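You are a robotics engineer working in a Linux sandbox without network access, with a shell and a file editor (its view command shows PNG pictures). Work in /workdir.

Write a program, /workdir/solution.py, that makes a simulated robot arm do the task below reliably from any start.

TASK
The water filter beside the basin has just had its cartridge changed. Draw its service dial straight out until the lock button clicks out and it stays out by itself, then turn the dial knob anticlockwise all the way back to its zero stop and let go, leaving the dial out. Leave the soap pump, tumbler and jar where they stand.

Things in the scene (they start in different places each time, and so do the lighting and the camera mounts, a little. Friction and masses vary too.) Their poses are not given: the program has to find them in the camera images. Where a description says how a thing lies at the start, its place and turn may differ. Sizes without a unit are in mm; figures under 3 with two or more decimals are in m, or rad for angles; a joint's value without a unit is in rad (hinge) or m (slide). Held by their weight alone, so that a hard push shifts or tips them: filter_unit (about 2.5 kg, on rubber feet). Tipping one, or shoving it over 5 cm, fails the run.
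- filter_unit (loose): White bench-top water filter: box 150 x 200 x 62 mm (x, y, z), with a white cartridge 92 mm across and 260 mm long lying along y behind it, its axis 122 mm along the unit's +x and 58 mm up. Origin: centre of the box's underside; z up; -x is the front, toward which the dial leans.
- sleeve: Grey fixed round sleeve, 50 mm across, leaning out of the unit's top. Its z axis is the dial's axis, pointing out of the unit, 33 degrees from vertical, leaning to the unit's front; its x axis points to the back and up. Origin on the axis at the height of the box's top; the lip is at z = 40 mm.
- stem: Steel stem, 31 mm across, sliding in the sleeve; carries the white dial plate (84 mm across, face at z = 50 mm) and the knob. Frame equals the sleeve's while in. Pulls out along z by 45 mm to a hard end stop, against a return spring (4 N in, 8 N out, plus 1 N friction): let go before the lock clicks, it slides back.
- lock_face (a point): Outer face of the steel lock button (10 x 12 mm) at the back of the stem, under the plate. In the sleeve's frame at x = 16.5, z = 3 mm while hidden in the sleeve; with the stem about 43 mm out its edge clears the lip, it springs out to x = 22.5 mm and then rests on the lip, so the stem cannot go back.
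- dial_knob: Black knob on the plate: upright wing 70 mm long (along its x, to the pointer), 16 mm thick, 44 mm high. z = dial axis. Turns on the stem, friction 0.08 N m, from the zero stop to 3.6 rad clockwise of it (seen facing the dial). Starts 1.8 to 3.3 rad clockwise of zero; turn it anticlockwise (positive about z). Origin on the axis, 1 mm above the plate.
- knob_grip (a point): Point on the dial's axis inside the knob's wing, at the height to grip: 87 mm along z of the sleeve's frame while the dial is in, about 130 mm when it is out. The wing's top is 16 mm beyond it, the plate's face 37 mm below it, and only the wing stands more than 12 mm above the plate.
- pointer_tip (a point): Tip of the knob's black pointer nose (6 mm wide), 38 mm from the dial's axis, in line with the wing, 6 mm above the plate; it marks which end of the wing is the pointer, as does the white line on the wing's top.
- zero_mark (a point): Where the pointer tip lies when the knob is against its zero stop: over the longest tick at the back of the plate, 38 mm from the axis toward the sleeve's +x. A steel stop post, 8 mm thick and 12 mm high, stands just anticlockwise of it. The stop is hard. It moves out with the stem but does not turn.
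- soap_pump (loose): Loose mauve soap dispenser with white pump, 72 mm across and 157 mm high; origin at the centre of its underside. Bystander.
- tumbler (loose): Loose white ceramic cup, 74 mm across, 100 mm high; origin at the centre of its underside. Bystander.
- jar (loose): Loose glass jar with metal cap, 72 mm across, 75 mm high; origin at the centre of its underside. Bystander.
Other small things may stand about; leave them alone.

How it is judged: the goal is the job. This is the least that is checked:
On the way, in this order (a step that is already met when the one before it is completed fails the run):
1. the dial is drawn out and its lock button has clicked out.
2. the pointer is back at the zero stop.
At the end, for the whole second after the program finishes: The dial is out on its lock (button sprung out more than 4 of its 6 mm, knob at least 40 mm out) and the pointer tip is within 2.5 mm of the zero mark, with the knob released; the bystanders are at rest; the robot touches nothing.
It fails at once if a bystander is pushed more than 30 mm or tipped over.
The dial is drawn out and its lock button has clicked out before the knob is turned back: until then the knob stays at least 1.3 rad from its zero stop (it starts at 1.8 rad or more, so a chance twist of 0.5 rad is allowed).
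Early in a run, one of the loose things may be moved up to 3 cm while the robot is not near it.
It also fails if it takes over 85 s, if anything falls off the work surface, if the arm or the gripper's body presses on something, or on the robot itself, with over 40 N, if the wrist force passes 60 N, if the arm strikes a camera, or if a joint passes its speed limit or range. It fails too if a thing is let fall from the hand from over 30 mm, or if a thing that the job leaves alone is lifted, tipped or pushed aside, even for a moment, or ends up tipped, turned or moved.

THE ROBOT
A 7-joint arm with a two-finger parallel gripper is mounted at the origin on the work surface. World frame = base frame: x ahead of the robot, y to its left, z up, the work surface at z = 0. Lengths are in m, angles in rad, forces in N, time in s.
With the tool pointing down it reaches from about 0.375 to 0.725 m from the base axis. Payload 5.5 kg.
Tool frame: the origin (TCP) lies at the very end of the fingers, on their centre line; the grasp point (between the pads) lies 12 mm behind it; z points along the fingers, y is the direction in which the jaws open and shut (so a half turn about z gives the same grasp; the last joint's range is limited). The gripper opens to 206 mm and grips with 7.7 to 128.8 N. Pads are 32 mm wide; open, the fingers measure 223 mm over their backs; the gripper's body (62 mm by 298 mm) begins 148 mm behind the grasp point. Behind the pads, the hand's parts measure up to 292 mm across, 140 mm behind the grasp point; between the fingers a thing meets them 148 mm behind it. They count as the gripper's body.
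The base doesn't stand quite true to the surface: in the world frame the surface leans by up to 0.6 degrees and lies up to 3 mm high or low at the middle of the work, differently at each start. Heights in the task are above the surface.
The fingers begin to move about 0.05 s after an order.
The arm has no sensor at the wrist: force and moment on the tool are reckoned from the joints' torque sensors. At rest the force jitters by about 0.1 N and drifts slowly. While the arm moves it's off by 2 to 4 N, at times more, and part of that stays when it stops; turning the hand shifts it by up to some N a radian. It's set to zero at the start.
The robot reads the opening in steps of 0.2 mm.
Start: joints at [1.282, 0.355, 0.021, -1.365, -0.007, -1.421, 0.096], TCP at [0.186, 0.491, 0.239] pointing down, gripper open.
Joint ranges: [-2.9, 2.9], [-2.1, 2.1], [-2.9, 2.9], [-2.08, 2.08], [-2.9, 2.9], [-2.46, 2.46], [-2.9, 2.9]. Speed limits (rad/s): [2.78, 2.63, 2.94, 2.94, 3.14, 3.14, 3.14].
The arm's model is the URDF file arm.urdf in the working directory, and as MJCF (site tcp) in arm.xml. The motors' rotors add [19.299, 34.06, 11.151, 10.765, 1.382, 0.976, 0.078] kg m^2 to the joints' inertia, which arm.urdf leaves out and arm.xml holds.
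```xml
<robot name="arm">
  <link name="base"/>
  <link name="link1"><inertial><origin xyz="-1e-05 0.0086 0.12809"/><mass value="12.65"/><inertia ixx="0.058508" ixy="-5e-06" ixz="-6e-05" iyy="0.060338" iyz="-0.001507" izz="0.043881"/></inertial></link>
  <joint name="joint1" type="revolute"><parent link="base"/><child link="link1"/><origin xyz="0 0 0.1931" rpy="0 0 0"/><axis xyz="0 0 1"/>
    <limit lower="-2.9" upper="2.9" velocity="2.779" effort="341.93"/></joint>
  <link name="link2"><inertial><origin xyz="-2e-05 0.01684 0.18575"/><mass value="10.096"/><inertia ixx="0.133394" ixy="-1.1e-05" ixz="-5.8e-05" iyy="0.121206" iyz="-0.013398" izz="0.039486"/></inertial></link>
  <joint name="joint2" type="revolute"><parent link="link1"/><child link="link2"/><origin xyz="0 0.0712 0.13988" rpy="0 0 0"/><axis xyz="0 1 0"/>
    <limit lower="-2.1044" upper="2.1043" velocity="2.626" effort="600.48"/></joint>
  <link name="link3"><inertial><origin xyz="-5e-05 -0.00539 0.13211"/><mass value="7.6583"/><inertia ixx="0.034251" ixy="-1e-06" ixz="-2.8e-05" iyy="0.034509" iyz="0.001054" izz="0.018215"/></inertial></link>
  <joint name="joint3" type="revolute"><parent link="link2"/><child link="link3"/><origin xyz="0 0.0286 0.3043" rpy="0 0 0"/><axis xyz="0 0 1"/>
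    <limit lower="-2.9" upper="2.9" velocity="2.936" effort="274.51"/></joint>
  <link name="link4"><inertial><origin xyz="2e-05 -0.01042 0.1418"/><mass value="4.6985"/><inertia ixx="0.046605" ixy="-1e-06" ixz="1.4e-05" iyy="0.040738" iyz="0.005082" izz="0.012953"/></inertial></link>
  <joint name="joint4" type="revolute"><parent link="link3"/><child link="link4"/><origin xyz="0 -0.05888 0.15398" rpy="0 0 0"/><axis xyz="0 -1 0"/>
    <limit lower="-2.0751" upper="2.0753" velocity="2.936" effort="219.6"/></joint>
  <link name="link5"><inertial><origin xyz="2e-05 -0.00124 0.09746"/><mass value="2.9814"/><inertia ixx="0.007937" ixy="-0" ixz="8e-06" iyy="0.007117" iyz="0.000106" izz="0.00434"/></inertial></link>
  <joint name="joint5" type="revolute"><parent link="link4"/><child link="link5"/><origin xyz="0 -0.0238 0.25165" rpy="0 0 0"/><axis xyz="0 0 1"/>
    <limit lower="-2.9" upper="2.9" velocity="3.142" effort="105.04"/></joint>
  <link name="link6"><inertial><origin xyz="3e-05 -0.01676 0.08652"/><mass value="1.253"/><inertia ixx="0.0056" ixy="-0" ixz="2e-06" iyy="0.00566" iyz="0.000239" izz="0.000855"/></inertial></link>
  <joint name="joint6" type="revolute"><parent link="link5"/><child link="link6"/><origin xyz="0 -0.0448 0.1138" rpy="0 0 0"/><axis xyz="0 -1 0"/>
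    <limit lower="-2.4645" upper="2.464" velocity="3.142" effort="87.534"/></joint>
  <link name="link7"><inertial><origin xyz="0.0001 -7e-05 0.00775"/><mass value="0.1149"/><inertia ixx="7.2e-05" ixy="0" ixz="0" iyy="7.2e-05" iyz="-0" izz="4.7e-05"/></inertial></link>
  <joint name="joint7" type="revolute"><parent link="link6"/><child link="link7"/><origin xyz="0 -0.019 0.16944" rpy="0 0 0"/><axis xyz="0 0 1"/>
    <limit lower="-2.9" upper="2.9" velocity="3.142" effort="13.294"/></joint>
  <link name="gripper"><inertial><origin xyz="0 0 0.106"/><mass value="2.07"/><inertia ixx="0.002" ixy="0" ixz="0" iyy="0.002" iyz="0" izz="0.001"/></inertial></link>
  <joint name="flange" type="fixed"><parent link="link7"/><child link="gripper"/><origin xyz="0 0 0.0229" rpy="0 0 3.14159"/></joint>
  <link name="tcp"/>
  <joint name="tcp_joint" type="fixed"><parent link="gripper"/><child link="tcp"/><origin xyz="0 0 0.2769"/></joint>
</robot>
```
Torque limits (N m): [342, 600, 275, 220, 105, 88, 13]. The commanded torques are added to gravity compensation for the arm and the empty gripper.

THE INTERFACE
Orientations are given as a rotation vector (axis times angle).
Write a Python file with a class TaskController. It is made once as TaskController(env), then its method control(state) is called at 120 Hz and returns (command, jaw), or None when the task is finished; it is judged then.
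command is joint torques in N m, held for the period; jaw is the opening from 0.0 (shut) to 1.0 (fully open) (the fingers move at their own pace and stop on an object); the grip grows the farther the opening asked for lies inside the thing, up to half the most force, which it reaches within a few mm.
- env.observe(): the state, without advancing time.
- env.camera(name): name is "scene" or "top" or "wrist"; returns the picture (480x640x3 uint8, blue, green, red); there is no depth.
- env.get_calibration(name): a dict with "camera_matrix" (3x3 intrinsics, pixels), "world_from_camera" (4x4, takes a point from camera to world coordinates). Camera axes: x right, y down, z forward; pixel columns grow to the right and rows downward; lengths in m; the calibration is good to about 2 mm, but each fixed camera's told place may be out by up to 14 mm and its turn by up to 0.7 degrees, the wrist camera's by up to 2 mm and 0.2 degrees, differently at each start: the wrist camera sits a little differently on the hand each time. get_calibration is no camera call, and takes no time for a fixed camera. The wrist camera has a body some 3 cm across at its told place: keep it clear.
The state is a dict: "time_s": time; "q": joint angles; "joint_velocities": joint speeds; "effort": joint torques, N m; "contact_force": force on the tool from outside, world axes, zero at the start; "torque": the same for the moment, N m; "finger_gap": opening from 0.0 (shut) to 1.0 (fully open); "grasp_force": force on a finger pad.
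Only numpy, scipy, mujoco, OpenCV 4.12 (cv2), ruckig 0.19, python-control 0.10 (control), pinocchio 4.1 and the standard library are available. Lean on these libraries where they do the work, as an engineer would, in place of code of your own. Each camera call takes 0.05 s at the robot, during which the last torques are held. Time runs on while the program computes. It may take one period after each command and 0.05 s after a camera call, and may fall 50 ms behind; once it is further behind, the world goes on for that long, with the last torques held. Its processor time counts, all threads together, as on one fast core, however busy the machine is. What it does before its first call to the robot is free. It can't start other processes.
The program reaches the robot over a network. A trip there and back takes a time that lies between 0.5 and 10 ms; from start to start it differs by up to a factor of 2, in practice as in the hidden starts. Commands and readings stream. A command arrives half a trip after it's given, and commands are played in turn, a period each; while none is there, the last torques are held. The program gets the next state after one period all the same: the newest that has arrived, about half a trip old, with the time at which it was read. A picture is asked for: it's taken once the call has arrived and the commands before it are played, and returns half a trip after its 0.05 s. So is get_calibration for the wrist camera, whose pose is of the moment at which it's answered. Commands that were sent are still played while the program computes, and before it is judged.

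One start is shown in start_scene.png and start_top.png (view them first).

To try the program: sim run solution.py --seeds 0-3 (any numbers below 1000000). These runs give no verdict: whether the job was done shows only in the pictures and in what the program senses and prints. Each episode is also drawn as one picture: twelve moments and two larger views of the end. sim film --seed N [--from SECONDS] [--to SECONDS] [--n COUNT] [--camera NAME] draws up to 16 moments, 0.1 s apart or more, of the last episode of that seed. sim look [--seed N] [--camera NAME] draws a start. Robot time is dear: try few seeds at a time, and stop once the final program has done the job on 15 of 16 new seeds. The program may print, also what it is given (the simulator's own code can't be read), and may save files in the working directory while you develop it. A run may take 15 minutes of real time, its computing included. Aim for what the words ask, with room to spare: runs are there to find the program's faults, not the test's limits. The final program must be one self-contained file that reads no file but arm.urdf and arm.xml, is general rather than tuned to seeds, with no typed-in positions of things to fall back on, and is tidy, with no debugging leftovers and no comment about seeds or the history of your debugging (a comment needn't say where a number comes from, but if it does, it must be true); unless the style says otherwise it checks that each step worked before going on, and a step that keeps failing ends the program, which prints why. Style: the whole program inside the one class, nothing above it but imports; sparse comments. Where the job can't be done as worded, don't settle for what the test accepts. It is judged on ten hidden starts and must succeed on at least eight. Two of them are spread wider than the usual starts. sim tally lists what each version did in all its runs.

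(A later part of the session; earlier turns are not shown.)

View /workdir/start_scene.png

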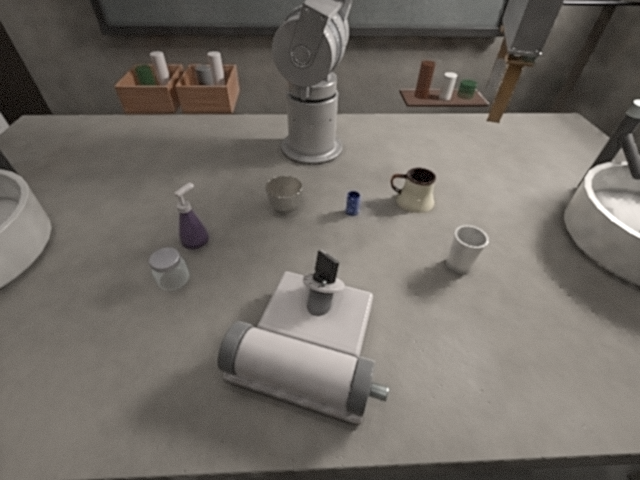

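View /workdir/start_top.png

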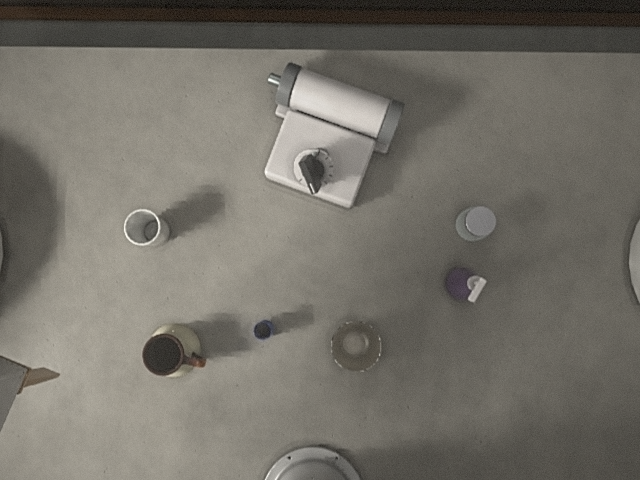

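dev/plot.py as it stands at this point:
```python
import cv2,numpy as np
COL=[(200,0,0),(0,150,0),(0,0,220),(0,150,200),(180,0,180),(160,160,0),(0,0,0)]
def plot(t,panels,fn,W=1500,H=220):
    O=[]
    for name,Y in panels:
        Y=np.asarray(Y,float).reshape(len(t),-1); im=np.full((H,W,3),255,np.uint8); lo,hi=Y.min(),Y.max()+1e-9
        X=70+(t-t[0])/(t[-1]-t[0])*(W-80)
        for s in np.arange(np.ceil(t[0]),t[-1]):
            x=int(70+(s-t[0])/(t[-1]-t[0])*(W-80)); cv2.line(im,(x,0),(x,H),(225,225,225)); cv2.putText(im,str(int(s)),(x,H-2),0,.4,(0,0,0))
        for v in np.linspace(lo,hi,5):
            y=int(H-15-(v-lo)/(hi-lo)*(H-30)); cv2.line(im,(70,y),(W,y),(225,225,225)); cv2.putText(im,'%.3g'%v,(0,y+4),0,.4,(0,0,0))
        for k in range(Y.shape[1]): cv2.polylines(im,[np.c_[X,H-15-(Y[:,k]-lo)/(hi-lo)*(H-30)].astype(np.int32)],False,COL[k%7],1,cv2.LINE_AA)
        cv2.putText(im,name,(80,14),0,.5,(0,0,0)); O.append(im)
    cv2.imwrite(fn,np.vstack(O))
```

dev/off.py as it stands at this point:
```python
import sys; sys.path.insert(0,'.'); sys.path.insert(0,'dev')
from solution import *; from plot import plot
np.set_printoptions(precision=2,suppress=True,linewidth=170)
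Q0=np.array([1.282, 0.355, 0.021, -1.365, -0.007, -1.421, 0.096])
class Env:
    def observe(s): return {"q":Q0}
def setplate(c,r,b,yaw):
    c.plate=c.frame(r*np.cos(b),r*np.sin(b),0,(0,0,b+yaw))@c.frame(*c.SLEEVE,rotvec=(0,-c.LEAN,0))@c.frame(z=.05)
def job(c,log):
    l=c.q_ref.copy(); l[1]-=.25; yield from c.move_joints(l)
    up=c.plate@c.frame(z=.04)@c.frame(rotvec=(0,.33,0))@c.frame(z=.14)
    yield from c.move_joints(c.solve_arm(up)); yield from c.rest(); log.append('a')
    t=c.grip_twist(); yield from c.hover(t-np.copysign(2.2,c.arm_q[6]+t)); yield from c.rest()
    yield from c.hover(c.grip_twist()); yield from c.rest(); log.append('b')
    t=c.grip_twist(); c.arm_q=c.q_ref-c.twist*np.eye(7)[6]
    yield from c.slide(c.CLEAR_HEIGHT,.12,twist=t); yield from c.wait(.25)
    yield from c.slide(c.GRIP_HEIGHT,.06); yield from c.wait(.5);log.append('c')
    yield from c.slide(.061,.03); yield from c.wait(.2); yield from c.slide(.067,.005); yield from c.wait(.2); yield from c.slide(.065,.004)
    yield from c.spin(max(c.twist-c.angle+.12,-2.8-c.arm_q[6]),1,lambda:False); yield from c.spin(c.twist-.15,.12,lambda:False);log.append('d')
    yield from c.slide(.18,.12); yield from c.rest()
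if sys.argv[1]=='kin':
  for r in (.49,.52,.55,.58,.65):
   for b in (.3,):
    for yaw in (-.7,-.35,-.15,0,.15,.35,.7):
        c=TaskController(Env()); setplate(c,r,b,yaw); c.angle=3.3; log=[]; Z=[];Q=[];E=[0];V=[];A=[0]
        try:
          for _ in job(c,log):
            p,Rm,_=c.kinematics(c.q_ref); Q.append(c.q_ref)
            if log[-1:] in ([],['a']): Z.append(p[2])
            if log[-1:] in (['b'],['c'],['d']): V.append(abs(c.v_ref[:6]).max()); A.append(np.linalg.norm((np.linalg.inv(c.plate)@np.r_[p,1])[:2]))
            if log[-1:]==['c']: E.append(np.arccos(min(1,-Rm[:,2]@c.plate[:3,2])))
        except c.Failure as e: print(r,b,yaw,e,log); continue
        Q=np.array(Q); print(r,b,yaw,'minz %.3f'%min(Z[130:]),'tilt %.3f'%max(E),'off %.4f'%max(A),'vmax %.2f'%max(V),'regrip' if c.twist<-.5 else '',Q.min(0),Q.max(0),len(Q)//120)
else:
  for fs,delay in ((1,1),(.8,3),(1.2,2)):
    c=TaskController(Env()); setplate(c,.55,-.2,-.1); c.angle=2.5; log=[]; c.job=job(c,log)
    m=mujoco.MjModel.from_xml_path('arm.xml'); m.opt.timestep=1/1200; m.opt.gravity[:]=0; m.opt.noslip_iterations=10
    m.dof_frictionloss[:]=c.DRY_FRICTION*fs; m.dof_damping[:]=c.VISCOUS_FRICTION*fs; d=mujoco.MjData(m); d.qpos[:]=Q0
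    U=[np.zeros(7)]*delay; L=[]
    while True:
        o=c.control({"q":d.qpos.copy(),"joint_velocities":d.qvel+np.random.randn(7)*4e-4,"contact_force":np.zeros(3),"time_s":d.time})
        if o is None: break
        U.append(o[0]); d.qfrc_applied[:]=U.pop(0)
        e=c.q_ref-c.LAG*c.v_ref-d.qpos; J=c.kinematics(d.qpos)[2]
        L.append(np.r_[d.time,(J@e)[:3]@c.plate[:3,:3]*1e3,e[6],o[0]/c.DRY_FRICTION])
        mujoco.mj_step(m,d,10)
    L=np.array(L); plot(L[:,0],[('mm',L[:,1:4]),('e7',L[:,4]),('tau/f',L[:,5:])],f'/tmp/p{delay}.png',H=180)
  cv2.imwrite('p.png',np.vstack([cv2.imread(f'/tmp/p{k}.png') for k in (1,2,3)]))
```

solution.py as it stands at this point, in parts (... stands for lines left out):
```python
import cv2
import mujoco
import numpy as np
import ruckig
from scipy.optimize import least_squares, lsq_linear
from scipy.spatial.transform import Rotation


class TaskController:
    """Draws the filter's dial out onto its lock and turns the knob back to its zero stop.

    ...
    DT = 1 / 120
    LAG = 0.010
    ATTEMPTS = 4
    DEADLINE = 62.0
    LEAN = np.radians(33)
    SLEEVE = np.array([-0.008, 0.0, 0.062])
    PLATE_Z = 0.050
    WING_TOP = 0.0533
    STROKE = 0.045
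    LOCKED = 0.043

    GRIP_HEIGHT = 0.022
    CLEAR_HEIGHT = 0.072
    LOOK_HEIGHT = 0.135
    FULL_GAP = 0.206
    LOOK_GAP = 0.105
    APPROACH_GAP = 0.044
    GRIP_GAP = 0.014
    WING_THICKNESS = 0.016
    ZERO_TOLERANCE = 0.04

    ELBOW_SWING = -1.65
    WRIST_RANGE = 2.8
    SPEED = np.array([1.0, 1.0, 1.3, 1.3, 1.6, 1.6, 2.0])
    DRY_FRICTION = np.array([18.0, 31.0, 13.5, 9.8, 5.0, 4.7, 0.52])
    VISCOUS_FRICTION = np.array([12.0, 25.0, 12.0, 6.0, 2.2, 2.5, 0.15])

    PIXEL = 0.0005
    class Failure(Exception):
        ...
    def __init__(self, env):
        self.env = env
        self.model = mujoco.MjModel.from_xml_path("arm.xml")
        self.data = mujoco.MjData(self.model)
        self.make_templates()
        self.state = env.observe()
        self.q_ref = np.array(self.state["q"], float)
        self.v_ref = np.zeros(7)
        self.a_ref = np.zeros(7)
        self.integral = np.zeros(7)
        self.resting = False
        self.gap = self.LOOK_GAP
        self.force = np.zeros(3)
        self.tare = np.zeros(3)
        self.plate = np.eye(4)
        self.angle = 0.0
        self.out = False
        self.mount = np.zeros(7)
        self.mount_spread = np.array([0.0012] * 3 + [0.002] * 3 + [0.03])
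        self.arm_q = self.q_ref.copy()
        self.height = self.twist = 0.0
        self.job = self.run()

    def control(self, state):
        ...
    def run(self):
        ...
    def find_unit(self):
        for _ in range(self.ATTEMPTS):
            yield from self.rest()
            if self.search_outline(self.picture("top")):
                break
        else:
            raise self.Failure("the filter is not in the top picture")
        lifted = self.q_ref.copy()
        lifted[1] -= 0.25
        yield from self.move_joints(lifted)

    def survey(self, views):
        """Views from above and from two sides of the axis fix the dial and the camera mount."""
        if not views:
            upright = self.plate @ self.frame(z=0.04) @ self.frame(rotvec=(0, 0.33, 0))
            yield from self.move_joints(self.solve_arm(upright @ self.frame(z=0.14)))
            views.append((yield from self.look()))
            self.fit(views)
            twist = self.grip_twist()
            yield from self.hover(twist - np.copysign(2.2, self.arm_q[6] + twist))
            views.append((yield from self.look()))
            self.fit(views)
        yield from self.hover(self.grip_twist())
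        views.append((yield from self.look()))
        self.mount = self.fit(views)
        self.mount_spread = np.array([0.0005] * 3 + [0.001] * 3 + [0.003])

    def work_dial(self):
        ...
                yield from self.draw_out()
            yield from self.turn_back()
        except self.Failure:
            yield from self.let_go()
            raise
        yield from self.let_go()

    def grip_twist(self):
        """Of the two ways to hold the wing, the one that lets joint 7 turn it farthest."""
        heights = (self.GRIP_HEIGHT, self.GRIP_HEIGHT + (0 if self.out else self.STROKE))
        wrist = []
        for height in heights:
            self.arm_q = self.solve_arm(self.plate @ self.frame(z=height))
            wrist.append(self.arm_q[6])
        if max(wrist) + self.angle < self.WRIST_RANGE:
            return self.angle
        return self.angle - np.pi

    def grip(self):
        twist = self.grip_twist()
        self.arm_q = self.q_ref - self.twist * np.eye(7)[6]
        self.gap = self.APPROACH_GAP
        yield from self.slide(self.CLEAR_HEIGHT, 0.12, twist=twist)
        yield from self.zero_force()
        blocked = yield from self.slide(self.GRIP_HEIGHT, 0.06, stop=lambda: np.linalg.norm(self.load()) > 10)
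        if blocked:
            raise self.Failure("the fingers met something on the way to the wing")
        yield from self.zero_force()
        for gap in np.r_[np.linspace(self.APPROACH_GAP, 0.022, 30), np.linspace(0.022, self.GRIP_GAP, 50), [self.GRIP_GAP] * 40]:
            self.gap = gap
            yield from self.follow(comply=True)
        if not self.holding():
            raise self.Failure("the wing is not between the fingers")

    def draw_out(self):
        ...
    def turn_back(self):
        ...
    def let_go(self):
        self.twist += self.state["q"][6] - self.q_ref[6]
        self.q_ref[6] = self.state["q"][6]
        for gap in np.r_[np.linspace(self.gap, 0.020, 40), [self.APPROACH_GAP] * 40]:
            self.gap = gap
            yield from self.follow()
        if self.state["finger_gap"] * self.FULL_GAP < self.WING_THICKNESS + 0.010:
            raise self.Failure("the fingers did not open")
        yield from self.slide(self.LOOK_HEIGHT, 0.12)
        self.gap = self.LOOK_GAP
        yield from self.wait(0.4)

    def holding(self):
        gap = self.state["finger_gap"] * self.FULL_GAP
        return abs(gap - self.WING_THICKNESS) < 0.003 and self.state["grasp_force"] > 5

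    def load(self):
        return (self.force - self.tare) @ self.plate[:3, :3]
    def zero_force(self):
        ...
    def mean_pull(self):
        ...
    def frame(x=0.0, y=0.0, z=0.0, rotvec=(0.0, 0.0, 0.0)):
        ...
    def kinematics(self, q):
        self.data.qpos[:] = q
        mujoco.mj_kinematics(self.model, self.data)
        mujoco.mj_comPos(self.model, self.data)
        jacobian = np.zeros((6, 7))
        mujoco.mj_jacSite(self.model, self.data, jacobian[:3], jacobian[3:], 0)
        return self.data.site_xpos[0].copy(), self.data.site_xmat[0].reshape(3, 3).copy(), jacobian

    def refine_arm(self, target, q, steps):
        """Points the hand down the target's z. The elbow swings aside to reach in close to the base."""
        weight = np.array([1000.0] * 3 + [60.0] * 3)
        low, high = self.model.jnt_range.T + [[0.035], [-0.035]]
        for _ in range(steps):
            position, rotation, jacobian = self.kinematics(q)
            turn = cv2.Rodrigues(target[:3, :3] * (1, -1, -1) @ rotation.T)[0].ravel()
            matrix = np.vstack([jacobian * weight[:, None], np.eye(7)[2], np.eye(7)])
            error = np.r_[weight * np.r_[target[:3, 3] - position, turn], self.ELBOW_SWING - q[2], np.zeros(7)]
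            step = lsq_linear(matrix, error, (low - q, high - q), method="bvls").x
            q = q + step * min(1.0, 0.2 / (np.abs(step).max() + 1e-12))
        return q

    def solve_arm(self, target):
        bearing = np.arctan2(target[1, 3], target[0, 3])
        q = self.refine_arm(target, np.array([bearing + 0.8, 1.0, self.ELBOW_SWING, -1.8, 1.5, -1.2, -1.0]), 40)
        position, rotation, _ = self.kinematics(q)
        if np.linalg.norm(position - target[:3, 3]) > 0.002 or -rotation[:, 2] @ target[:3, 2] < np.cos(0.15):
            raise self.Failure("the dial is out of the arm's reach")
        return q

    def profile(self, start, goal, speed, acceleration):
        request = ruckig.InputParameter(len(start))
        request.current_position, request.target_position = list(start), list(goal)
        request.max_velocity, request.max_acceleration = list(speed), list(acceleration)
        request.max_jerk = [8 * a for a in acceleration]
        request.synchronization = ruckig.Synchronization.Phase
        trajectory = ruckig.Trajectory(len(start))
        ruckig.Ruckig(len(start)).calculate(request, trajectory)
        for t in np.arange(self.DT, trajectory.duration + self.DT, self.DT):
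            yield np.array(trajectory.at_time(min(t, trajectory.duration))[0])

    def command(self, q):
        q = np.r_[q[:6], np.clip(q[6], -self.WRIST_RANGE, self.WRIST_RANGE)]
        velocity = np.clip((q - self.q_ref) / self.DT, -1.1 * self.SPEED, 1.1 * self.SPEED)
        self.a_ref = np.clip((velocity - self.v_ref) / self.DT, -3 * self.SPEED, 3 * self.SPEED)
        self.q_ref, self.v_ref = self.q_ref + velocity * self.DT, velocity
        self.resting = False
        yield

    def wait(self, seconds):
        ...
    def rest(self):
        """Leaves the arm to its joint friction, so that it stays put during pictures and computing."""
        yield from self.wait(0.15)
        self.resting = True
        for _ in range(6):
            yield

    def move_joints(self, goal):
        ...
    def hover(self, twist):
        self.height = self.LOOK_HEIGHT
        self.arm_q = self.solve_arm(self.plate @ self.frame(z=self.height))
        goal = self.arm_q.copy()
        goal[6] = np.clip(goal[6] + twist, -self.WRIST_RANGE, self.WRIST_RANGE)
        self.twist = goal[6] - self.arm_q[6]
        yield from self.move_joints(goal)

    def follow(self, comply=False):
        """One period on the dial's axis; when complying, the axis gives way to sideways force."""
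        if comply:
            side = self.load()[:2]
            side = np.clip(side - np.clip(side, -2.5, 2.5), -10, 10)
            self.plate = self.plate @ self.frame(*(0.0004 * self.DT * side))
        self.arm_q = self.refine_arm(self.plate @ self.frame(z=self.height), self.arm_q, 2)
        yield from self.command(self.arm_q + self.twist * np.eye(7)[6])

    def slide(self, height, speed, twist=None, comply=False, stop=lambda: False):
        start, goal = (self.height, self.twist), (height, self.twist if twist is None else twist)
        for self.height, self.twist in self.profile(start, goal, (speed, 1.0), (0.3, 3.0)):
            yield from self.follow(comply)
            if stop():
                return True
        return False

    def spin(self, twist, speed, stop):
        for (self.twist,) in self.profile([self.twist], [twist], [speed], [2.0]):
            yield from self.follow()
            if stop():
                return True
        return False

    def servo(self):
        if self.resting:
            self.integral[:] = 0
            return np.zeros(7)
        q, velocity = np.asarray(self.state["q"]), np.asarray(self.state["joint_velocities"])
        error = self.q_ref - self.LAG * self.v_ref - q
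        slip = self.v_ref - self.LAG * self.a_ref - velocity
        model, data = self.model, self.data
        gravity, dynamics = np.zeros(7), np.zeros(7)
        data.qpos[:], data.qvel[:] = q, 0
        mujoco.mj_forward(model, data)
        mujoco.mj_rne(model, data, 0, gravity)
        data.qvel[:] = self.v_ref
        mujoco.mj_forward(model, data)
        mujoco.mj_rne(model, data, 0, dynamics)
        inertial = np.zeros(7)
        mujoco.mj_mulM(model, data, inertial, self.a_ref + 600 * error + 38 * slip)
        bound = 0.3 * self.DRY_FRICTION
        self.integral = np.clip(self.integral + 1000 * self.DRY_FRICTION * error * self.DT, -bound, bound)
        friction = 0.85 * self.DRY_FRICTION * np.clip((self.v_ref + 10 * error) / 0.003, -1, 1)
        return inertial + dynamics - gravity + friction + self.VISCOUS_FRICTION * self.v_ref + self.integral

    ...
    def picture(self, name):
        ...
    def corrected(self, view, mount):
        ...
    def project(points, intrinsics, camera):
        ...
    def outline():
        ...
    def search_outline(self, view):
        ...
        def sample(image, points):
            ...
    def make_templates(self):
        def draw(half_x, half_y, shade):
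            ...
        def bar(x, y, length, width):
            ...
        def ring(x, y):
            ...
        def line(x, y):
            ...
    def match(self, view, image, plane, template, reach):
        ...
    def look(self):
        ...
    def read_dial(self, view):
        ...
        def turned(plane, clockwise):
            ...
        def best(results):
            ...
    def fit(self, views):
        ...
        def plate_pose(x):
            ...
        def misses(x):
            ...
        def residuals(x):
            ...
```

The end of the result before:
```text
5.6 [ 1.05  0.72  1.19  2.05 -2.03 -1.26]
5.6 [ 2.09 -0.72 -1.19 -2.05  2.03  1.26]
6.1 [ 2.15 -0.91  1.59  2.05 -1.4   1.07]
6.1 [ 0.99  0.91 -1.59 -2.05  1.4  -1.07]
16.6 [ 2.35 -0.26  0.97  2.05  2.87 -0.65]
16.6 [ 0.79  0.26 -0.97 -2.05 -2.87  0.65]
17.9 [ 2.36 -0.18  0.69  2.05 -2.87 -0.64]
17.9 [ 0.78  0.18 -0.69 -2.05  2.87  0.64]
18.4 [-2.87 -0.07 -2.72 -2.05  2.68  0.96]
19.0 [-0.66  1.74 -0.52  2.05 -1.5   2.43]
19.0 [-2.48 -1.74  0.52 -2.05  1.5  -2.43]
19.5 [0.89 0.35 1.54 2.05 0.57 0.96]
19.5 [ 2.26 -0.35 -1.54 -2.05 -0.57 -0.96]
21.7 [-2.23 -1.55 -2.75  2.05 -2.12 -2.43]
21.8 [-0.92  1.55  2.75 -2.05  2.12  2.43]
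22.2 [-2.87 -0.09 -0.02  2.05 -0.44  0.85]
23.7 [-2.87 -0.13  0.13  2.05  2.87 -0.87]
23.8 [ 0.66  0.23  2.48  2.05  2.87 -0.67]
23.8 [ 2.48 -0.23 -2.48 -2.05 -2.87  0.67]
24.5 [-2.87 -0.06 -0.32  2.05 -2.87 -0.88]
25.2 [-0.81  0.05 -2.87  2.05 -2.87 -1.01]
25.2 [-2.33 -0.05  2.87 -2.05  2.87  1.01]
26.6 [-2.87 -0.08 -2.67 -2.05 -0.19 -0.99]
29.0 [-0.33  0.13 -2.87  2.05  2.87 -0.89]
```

```bash
cd /workdir; python - <<'E'
s=open('solution.py').read()
def R(a,b):
    global s
    assert a in s,a
    s=s.replace(a,b)
def B(a,b,new):
    global s
    i=s.index(a); j=s.index(b,i); s=s[:i]+new+s[j:]
R(", lsq_linear","")
B("    GRIP_HEIGHT =","    FULL_GAP","""    GRIP_HEIGHT = 0.035
    CLEAR_HEIGHT = 0.085
    PAD_DEPTH = 0.012
    LOOK_DISTANCE = 0.10
""")
R("ELBOW_SWING = -1.65","ELBOW_SWING = -1.68")
R("self.height = self.twist = 0.0","self.height = self.twist = self.tilt = 0.0")
B("        if not views:\n","        self.mount = self.fit","""        if not views:
            yield from self.hover(0.0, tilt=0.36)
            views.append((yield from self.look()))
            self.fit(views)
            twist = self.plan_grip()
            yield from self.hover(twist - np.copysign(2.2, self.arm_q[6] + twist))
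            views.append((yield from self.look()))
            self.fit(views)
        yield from self.hover(self.plan_grip())
        views.append((yield from self.look()))
""")
B("    def grip_twist","        yield from self.zero_force()\n        blocked",'''    def plan_grip(self):
        """Sets the hand's tilt; of the two twists that fit the wing, returns the one that turns it farthest."""
        rise = 0.0 if self.out else self.STROKE
        heights = (self.CLEAR_HEIGHT, self.GRIP_HEIGHT, self.GRIP_HEIGHT + rise, self.CLEAR_HEIGHT + rise)
        self.tilt, postures = self.least_tilt(lambda tilt: [self.on_axis(h, tilt) for h in heights], 0.0, 0.2)
        self.arm_q = postures[0]
        wrist = max(q[6] for q in postures[:3])
        return self.angle if wrist + self.angle < self.WRIST_RANGE else self.angle - np.pi

    def grip(self):
        self.height, self.twist = self.CLEAR_HEIGHT, self.plan_grip()
        self.gap = self.APPROACH_GAP
        yield from self.move_joints(self.twisted(self.arm_q, self.twist))
''')
R("""        for gap in np.r_[np.linspace(self.APPROACH_GAP, 0.022, 30), np.linspace(0.022, self.GRIP_GAP, 50), [self.GRIP_GAP] * 40]:
""","""        shut = self.GRIP_GAP + self.skew()
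        for gap in np.r_[np.linspace(self.APPROACH_GAP, shut + 0.007, 25), np.linspace(shut + 0.007, shut, 50), [shut] * 35]:
""")
R("""        yield from self.slide(self.LOOK_HEIGHT, 0.12)
        self.gap = self.LOOK_GAP
        yield from self.wait(0.4)
""","""        yield from self.slide(self.CLEAR_HEIGHT, 0.1)
        yield from self.hover(self.twist)
""")
R("np.linspace(self.gap, 0.020, 40)","np.linspace(self.gap, self.gap + 0.005, 30)")
R("""    def holding(self):""",'''    def skew(self):
        """How much thicker the wing is between the pads of a tilted hand."""
        overlap = self.WING_TOP - self.GRIP_HEIGHT + self.PAD_DEPTH
        return overlap * self.tilt * abs(np.sin(self.twist))

    def holding(self):''')
R("abs(gap - self.WING_THICKNESS) < 0.003","abs(gap - self.WING_THICKNESS - self.skew()) < 0.003")
B("    def refine_arm","    def profile",'''    def on_axis(self, height, tilt, standoff=-PAD_DEPTH):
        return self.plate @ self.frame(z=height, rotvec=(0, tilt, 0)) @ self.frame(z=standoff)

    def twisted(self, q, twist):
        return np.r_[q[:6], np.clip(q[6] + twist, -self.WRIST_RANGE, self.WRIST_RANGE)]

    def refine_arm(self, target, q, steps):
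        """Points the hand down the target's z with joint 3 held; returns the joints and whether they got there."""
        for _ in range(steps):
            position, rotation, jacobian = self.kinematics(q)
            turn = cv2.Rodrigues(target[:3, :3] * (1, -1, -1) @ rotation.T)[0].ravel()
            error = np.r_[target[:3, 3] - position, turn]
            jacobian[:, 2] = 0
            step = np.linalg.solve(jacobian.T @ jacobian + 1e-6 * np.eye(7), jacobian.T @ error)
            q = q + step * min(1.0, 0.2 / (np.abs(step).max() + 1e-12))
            if np.abs(step).max() < 1e-5:
                return q, True
        return q, False

    def least_tilt(self, targets, lowest, highest):
        """Close to the base the arm lines up with the dial only with its elbow swung aside, and closer
        still the elbow's range runs out, so that the hand has to tilt toward the vertical."""
        bearing = np.arctan2(self.plate[1, 3], self.plate[0, 3])
        start = np.array([bearing + 0.8, 1.0, self.ELBOW_SWING, -1.8, 1.5, -1.2, -1.0])
        for tilt in np.arange(lowest, highest, 0.005):
            postures = []
            for target in targets(tilt):
                q, reached = self.refine_arm(target, start, 25)
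                if not reached or np.any(np.abs(q) > self.model.jnt_range[:, 1] - 0.03):
                    break
                postures.append(q)
            else:
                return tilt, postures
        raise self.Failure("the dial is out of the arm's reach")

''')
B("    def hover","    def follow",'''    def hover(self, twist, tilt=0.0):
        yield from self.rest()
        _, (q,) = self.least_tilt(lambda t: [self.on_axis(self.GRIP_HEIGHT, t, self.LOOK_DISTANCE)], tilt, 0.6)
        self.gap = self.LOOK_GAP
        yield from self.move_joints(self.twisted(q, twist))

''')
R("""        self.arm_q = self.refine_arm(self.plate @ self.frame(z=self.height), self.arm_q, 2)
        yield from self.command(self.arm_q + self.twist * np.eye(7)[6])""","""        self.arm_q, _ = self.refine_arm(self.on_axis(self.height, self.tilt), self.arm_q, 2)
        yield from self.command(self.twisted(self.arm_q, self.twist))""")
B("    def slide","            yield from self.follow(comply)","""    def slide(self, height, speed, comply=False, stop=lambda: False):
        for (self.height,) in self.profile([self.height], [height], [speed], [0.3]):
""")
R("""        q = np.r_[q[:6], np.clip(q[6], -self.WRIST_RANGE, self.WRIST_RANGE)]
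""","")
R("""[speed], [2.0]):
""","""[speed], [2.0]):
            self.gap = self.TURN_GAP + self.skew()
""")
R("    WING_THICKNESS =","    TURN_GAP = 0.0155\n    WING_THICKNESS =")
R("""        yield from self.wait(0.15)
        self.resting = True
""","""        if self.resting:
            return
        yield from self.wait(0.1)
        self.resting = True
""")
open('solution.py','w').write(s)

s=open('dev/off.py').read()
B("    up=c.plate","    yield from c.slide(c.GRIP","""    yield from c.hover(0,.36); yield from c.rest(); log.append('a')
    t=c.plan_grip(); yield from c.hover(t-np.copysign(2.2,c.arm_q[6]+t)); yield from c.rest()
    yield from c.hover(c.plan_grip()); yield from c.rest(); log.append('b0')
    c.height,c.twist=c.CLEAR_HEIGHT,c.plan_grip(); yield from c.move_joints(c.twisted(c.arm_q,c.twist)); yield from c.wait(.25); log.append('b')
""")
R(".061",".074");R(".067",".08");R(".065",".078")
R("yield from c.slide(.18,.12);","c.plate=c.plate@c.frame(z=.043); c.height-=.043; yield from c.slide(c.CLEAR_HEIGHT,.1); log.append('e'); yield from c.hover(c.twist);")
R("E=[0];","E=[0];H=[];");R("            if log[-1:]==['c']","            if log[-1:] in (['a'],['b0'],['e']): H.append((np.linalg.inv(c.plate)@np.r_[p,1])[2])\n            if log[-1:]==['c']")
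R("'tilt %.3f'","'h %.3f'%min(H),'tilt %.3f'");R("(.49,.52,.55,.58,.65)","(.47,.5,.53,.58,.78)")
open('dev/off.py','w').write(s)
E
time python dev/off.py kin; python dev/off.py dyn
```

View /workdir/p.png

```text
0.47 0.3 -0.7 minz 0.182 h 0.073 tilt 0.000 off 0.0000 vmax 0.42 regrip [ 1.28  0.1  -1.68 -1.96 -0.01 -1.45 -2.8 ] [ 2.11  1.38  0.02 -1.36  1.27 -1.01  0.76] 20
0.47 0.3 -0.35 minz 0.183 h 0.073 tilt 0.125 off 0.0015 vmax 0.67 regrip [ 1.28  0.1  -1.68 -2.04 -0.01 -1.42 -2.8 ] [ 2.34  1.15  0.02 -1.36  1.38 -0.83  2.67] 20
0.47 0.3 -0.15 minz 0.186 h 0.073 tilt 0.170 off 0.0020 vmax 0.87  [ 1.28  0.1  -1.68 -2.04 -0.01 -1.42 -0.76] [ 2.04  1.09  0.02 -1.36  1.42 -0.87  2.8 ] 20
0.47 0.3 0 minz 0.188 h 0.073 tilt 0.190 off 0.0023 vmax 0.94  [ 1.19  0.1  -1.68 -2.03 -0.01 -1.42 -1.06] [ 1.83  1.07  0.02 -1.36  1.44 -0.91  2.8 ] 20
0.47 0.3 0.15 minz 0.191 h 0.073 tilt 0.175 off 0.0021 vmax 0.86  [ 1.05  0.1  -1.68 -2.03 -0.01 -1.46 -1.38] [ 1.68  1.07  0.02 -1.36  1.48 -0.99  2.53] 20
0.47 0.3 0.35 minz 0.196 h 0.073 tilt 0.115 off 0.0014 vmax 0.46  [ 0.8   0.1  -1.68 -2.04 -0.01 -1.61 -1.87] [ 1.39  1.11  0.02 -1.36  1.54 -1.12  1.9 ] 20
0.47 0.3 0.7 minz 0.205 h 0.073 tilt 0.000 off 0.0000 vmax 0.24  [ 0.23  0.1  -1.68 -1.94 -0.01 -2.06 -2.54] [ 1.28  1.3   0.02 -1.36  1.6  -1.42  0.82] 19
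0.5 0.3 -0.7 minz 0.184 h 0.073 tilt 0.000 off 0.0000 vmax 0.39 regrip [ 1.28  0.1  -1.68 -1.9  -0.01 -1.49 -2.8 ] [ 2.    1.39  0.02 -1.36  1.29 -1.03  0.69] 20
0.5 0.3 -0.35 minz 0.183 h 0.073 tilt 0.060 off 0.0007 vmax 0.63 regrip [ 1.28  0.1  -1.68 -2.04 -0.01 -1.44 -2.8 ] [ 2.46  1.2   0.02 -1.36  1.47 -0.8   2.51] 20
0.5 0.3 -0.15 minz 0.186 h 0.073 tilt 0.110 off 0.0013 vmax 0.73  [ 1.24  0.1  -1.68 -2.04 -0.01 -1.45 -0.83] [ 2.07  1.12  0.02 -1.36  1.51 -0.77  2.8 ] 20
0.5 0.3 0 minz 0.188 h 0.073 tilt 0.120 off 0.0014 vmax 0.75  [ 1.17  0.1  -1.68 -2.04 -0.01 -1.48 -1.14] [ 1.96  1.1   0.02 -1.36  1.54 -0.8   2.8 ] 20
0.5 0.3 0.15 minz 0.192 h 0.073 tilt 0.105 off 0.0013 vmax 0.64  [ 1.    0.1  -1.68 -2.04 -0.01 -1.52 -1.47] [ 1.66  1.1   0.02 -1.36  1.58 -0.94  2.45] 20
0.5 0.3 0.35 minz 0.197 h 0.073 tilt 0.050 off 0.0006 vmax 0.41  [ 0.73  0.1  -1.68 -2.04 -0.01 -1.68 -1.94] [ 1.31  1.16  0.02 -1.36  1.64 -1.22  1.51] 20
0.5 0.3 0.7 minz 0.208 h 0.073 tilt 0.000 off 0.0000 vmax 0.23  [ 0.27  0.1  -1.68 -1.88 -0.01 -2.04 -2.44] [ 1.28  1.31  0.02 -1.36  1.66 -1.42  0.91] 19
0.53 0.3 -0.7 minz 0.187 h 0.073 tilt 0.000 off 0.0000 vmax 0.36 regrip [ 1.25  0.1  -1.68 -1.83 -0.01 -1.52 -2.8 ] [ 1.89  1.4   0.02 -1.36  1.31 -1.05  0.63] 20
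0.53 0.3 -0.35 minz 0.185 h 0.073 tilt 0.000 off 0.0000 vmax 0.59 regrip [ 1.22  0.1  -1.68 -2.04 -0.01 -1.48 -2.8 ] [ 2.21  1.25  0.02 -1.36  1.56 -0.8   2.36] 20
0.53 0.3 -0.15 minz 0.187 h 0.073 tilt 0.050 off 0.0006 vmax 0.64  [ 1.16  0.1  -1.68 -2.04 -0.01 -1.49 -0.9 ] [ 2.07  1.17  0.02 -1.36  1.6  -0.76  2.8 ] 20
0.53 0.3 0 minz 0.190 h 0.073 tilt 0.065 off 0.0008 vmax 0.60  [ 1.09  0.1  -1.68 -2.04 -0.01 -1.52 -1.21] [ 1.84  1.14  0.02 -1.36  1.63 -0.76  2.75] 20
0.53 0.3 0.15 minz 0.193 h 0.073 tilt 0.050 off 0.0006 vmax 0.48  [ 0.96  0.1  -1.68 -2.04 -0.01 -1.57 -1.54] [ 1.63  1.15  0.02 -1.36  1.67 -0.87  2.28] 20
0.53 0.3 0.35 minz 0.199 h 0.073 tilt 0.000 off 0.0000 vmax 0.38  [ 0.69  0.1  -1.68 -2.03 -0.01 -1.74 -1.97] [ 1.28  1.21  0.02 -1.36  1.72 -1.29  1.49] 20
0.53 0.3 0.7 minz 0.211 h 0.073 tilt 0.000 off 0.0000 vmax 0.22  [ 0.29  0.1  -1.68 -1.81 -0.01 -2.03 -2.35] [ 1.28  1.32  0.02 -1.36  1.72 -1.42  1.  ] 19
0.58 0.3 -0.7 minz 0.196 h 0.073 tilt 0.000 off 0.0000 vmax 0.32 regrip [ 1.13  0.1  -1.68 -1.72 -0.01 -1.57 -2.8 ] [ 1.73  1.42  0.02 -1.3   1.34 -1.08  0.57] 20
0.58 0.3 -0.35 minz 0.191 h 0.073 tilt 0.000 off 0.0000 vmax 0.46 regrip [ 1.1   0.1  -1.68 -1.92 -0.01 -1.54 -2.8 ] [ 1.88  1.3   0.02 -1.36  1.59 -0.88  2.17] 20
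0.58 0.3 -0.15 minz 0.193 h 0.073 tilt 0.000 off 0.0000 vmax 0.49  [ 1.05  0.1  -1.68 -1.99 -0.01 -1.56 -0.96] [ 1.97  1.24  0.02 -1.36  1.71 -0.74  2.7 ] 20
0.58 0.3 0 minz 0.195 h 0.073 tilt 0.000 off 0.0000 vmax 0.45  [ 0.99  0.1  -1.68 -2.01 -0.01 -1.59 -1.28] [ 1.9   1.21  0.02 -1.36  1.76 -0.76  2.34] 20
0.58 0.3 0.15 minz 0.199 h 0.073 tilt 0.000 off 0.0000 vmax 0.39  [ 0.92  0.1  -1.68 -1.99 -0.01 -1.63 -1.56] [ 1.57  1.22  0.02 -1.36  1.78 -0.91  1.95] 20
0.58 0.3 0.35 minz 0.205 h 0.073 tilt 0.000 off 0.0000 vmax 0.31  [ 0.71  0.1  -1.68 -1.92 -0.01 -1.73 -1.86] [ 1.28  1.25  0.02 -1.36  1.79 -1.42  1.53] 19
0.58 0.3 0.7 minz 0.214 h 0.073 tilt 0.000 off 0.0000 vmax 0.20  [ 0.32  0.1  -1.68 -1.7  -0.01 -2.03 -2.2 ] [ 1.28  1.34  0.02 -1.28  1.8  -1.42  1.15] 19
0.78 0.3 -0.7 minz 0.214 h 0.073 tilt 0.000 off 0.0000 vmax 0.18 regrip [ 0.71  0.1  -1.68 -1.36 -0.01 -1.71 -2.8 ] [ 1.28  1.48  0.02 -0.62  1.36 -1.16  0.58] 20
0.78 0.3 -0.35 minz 0.217 h 0.073 tilt 0.000 off 0.0000 vmax 0.23 regrip [ 0.71  0.1  -1.68 -1.43 -0.01 -1.69 -2.8 ] [ 1.28  1.42  0.02 -0.77  1.63 -1.16  2.09] 19
0.78 0.3 -0.15 minz 0.217 h 0.073 tilt 0.000 off 0.0000 vmax 0.23  [ 0.68  0.1  -1.68 -1.51 -0.01 -1.7  -0.74] [ 1.28  1.39  0.02 -0.81  1.77 -1.22  2.64] 19
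0.78 0.3 0 minz 0.217 h 0.073 tilt 0.000 off 0.0000 vmax 0.22  [ 0.64  0.1  -1.68 -1.52 -0.01 -1.71 -0.99] [ 1.28  1.38  0.02 -0.82  1.85 -1.32  2.37] 19
0.78 0.3 0.15 minz 0.217 h 0.073 tilt 0.000 off 0.0000 vmax 0.21  [ 0.59  0.1  -1.68 -1.5  -0.01 -1.74 -1.21] [ 1.28  1.37  0.02 -0.81  1.91 -1.42  2.14] 19
0.78 0.3 0.35 minz 0.217 h 0.073 tilt 0.000 off 0.0000 vmax 0.19  [ 0.51  0.1  -1.68 -1.42 -0.01 -1.78 -1.45] [ 1.28  1.38  0.02 -0.77  1.97 -1.42  1.91] 19
0.78 0.3 0.7 minz 0.217 h 0.073 tilt 0.000 off 0.0000 vmax 0.15  [ 0.29  0.1  -1.68 -1.36 -0.01 -1.96 -1.71] [ 1.28  1.4   0.02 -0.6   2.04 -1.42  1.64] 19

real	0m15.817s
user	0m15.709s
sys	0m0.445s
```

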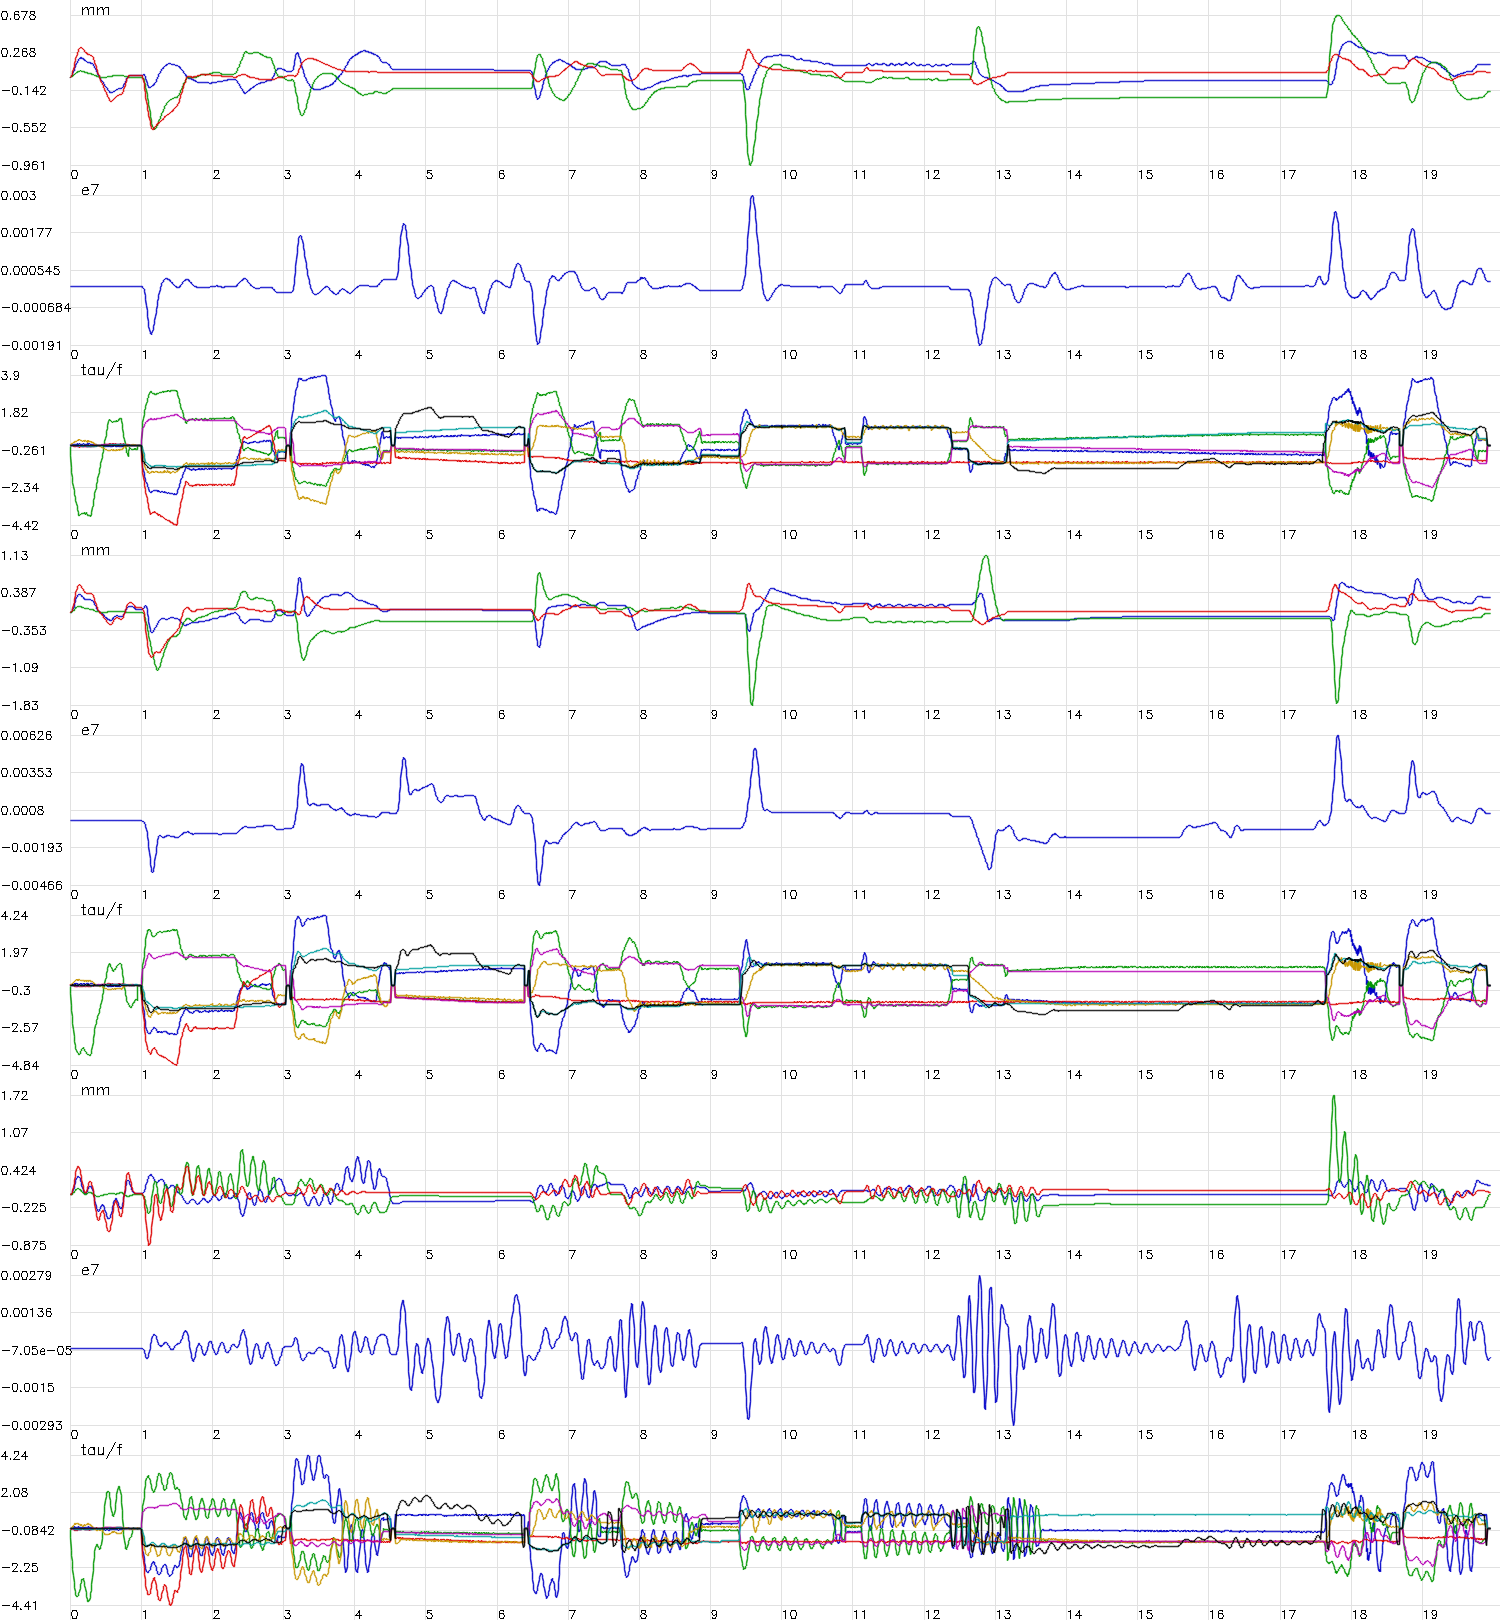

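```bash
cd /workdir; python - <<'E'
s=open('solution.py').read()
def R(a,b):
    global s
    assert a in s,a
    s=s.replace(a,b)
R("bound = 0.3 *","bound = 0.1 *");R("0.85 * self.DRY","0.95 * self.DRY");R("1000 * self.DRY","500 * self.DRY")
R("lifted[1] -= 0.25","lifted[1] -= 0.3")
R("self.hover(0.0, tilt=0.36)","self.hover(0.0, tilt=0.36, distance=0.15)")
R("def hover(self, twist, tilt=0.0):","def hover(self, twist, tilt=0.0, distance=LOOK_DISTANCE):")
R("t, self.LOOK_DISTANCE)","t, distance)")
open('solution.py','w').write(s)
E
sed -i 's/l\[1\]-=.25/l[1]-=.3/; s/hover(0,.36)/hover(0,.36,.15)/' dev/off.py; python dev/off.py kin | cut -c1-30 | sort -k5 | head -3
cat > dev/wrap.py <<'E'

import pickle, time
Base = TaskController
class TaskController(Base):
    def __init__(s, env):
        np.set_printoptions(precision=4,suppress=True,linewidth=170)
        s.L=[]; s.pics=[]; super().__init__(env)
    def picture(s,n):
        v=super().picture(n); s.pics.append((n,v)); return v
    def fit(s,views):
        try: return super().fit(views)
        finally: print('t%.1f'%s.state['time_s'],len(views),'ticks',len(views[-1]['ticks']),'out',s.out,'ang %.3f'%s.angle,s.plate[:3,3],s.plate[:3,2])
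    def let_go(s):
        print('t%.1f let go; tilt %.3f twist %.3f mount'%(s.state['time_s'],s.tilt,s.twist),s.mount); yield from super().let_go()
    def control(s,st):
        o=super().control(st)
        if o is None:
            for n,v in s.pics: v['gray']=v['gray'].astype(np.uint8)
            pickle.dump((s.pics,s.L),open("data/r%d.pkl"%(time.time()*100),"wb")); return None
        p,_,J=s.kinematics(np.array(st['q'])); e=s.q_ref-s.LAG*s.v_ref-st['q']
        s.L.append(np.r_[st['time_s'],p,(J@e)[:3]@s.plate[:3,:3]*1e3,e[6],s.load(),st['torque']@s.plate[:3,:3],st['finger_gap']*206,s.gap*1e3,st['grasp_force'],s.height*1e3,s.twist,o[0],s.plate[:3,3],st['q']])
        return o
E
cat > dev/pl.py <<'E'
import sys; sys.path.insert(0,'dev')
from plot import *; import pickle,glob
f=sorted(glob.glob('data/r*.pkl'))[int(sys.argv[1])]; P,L=pickle.load(open(f,'rb')); L=np.array(L)
k=np.where(L[:,14]<30)[0]; L=L[max(0,k[0]-150):k[-1]+60] if len(k) else L
plot(L[:,0],[('err mm',L[:,4:7]),('e7',L[:,7]),('F',L[:,8:11]),('M',L[:,11:14]-L[100,11:14]),('gap',np.minimum(L[:,14:16],24)),('grip',L[:,16]),('h',L[:,17]),('twist',L[:,18]),('tau7',L[:,25])],'p.png',H=190)
E
cat solution.py dev/wrap.py > dev/dbg.py; sim run dev/dbg.py --seeds 1; python dev/pl.py -1
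```

View /workdir/p.png

```text
0.53 0.3 -0.35 minz 0.217 h 0.
0.58 0.3 -0.15 minz 0.217 h 0.
0.58 0.3 -0.35 minz 0.217 h 0.
seed 1: ran (23.1 s, 1.39 s of it while the program computed)
  peaks (forces smoothed over 0.04 s; joint_speed as a share of its limit): {'wrist_N': 12.97, 'joint_speed': 0.64}
  printed:
    t3.9 1 ticks 6 out False ang 2.091 [0.6436 0.2006 0.1035] [-0.5083 -0.1927  0.8394]
    t5.4 2 ticks 6 out False ang 2.080 [0.6416 0.2016 0.0995] [-0.5069 -0.1928  0.8402]
    t7.5 3 ticks 7 out False ang 2.087 [0.6462 0.2002 0.1007] [-0.5046 -0.1921  0.8417]
    t19.0 let go; tilt 0.000 twist -0.028 mount [ 0.0027 -0.0024 -0.0002 -0.0002 -0.0016 -0.0094 -0.0158]
    t21.6 1 ticks 6 out True ang -0.001 [0.6243 0.1921 0.1373] [-0.5017 -0.1961  0.8425]
    Done: the dial stays out, pointer -0.001 rad from zero.
seed 1 drawn, picture: /workdir/pics/film_4_1.png
1 run
```

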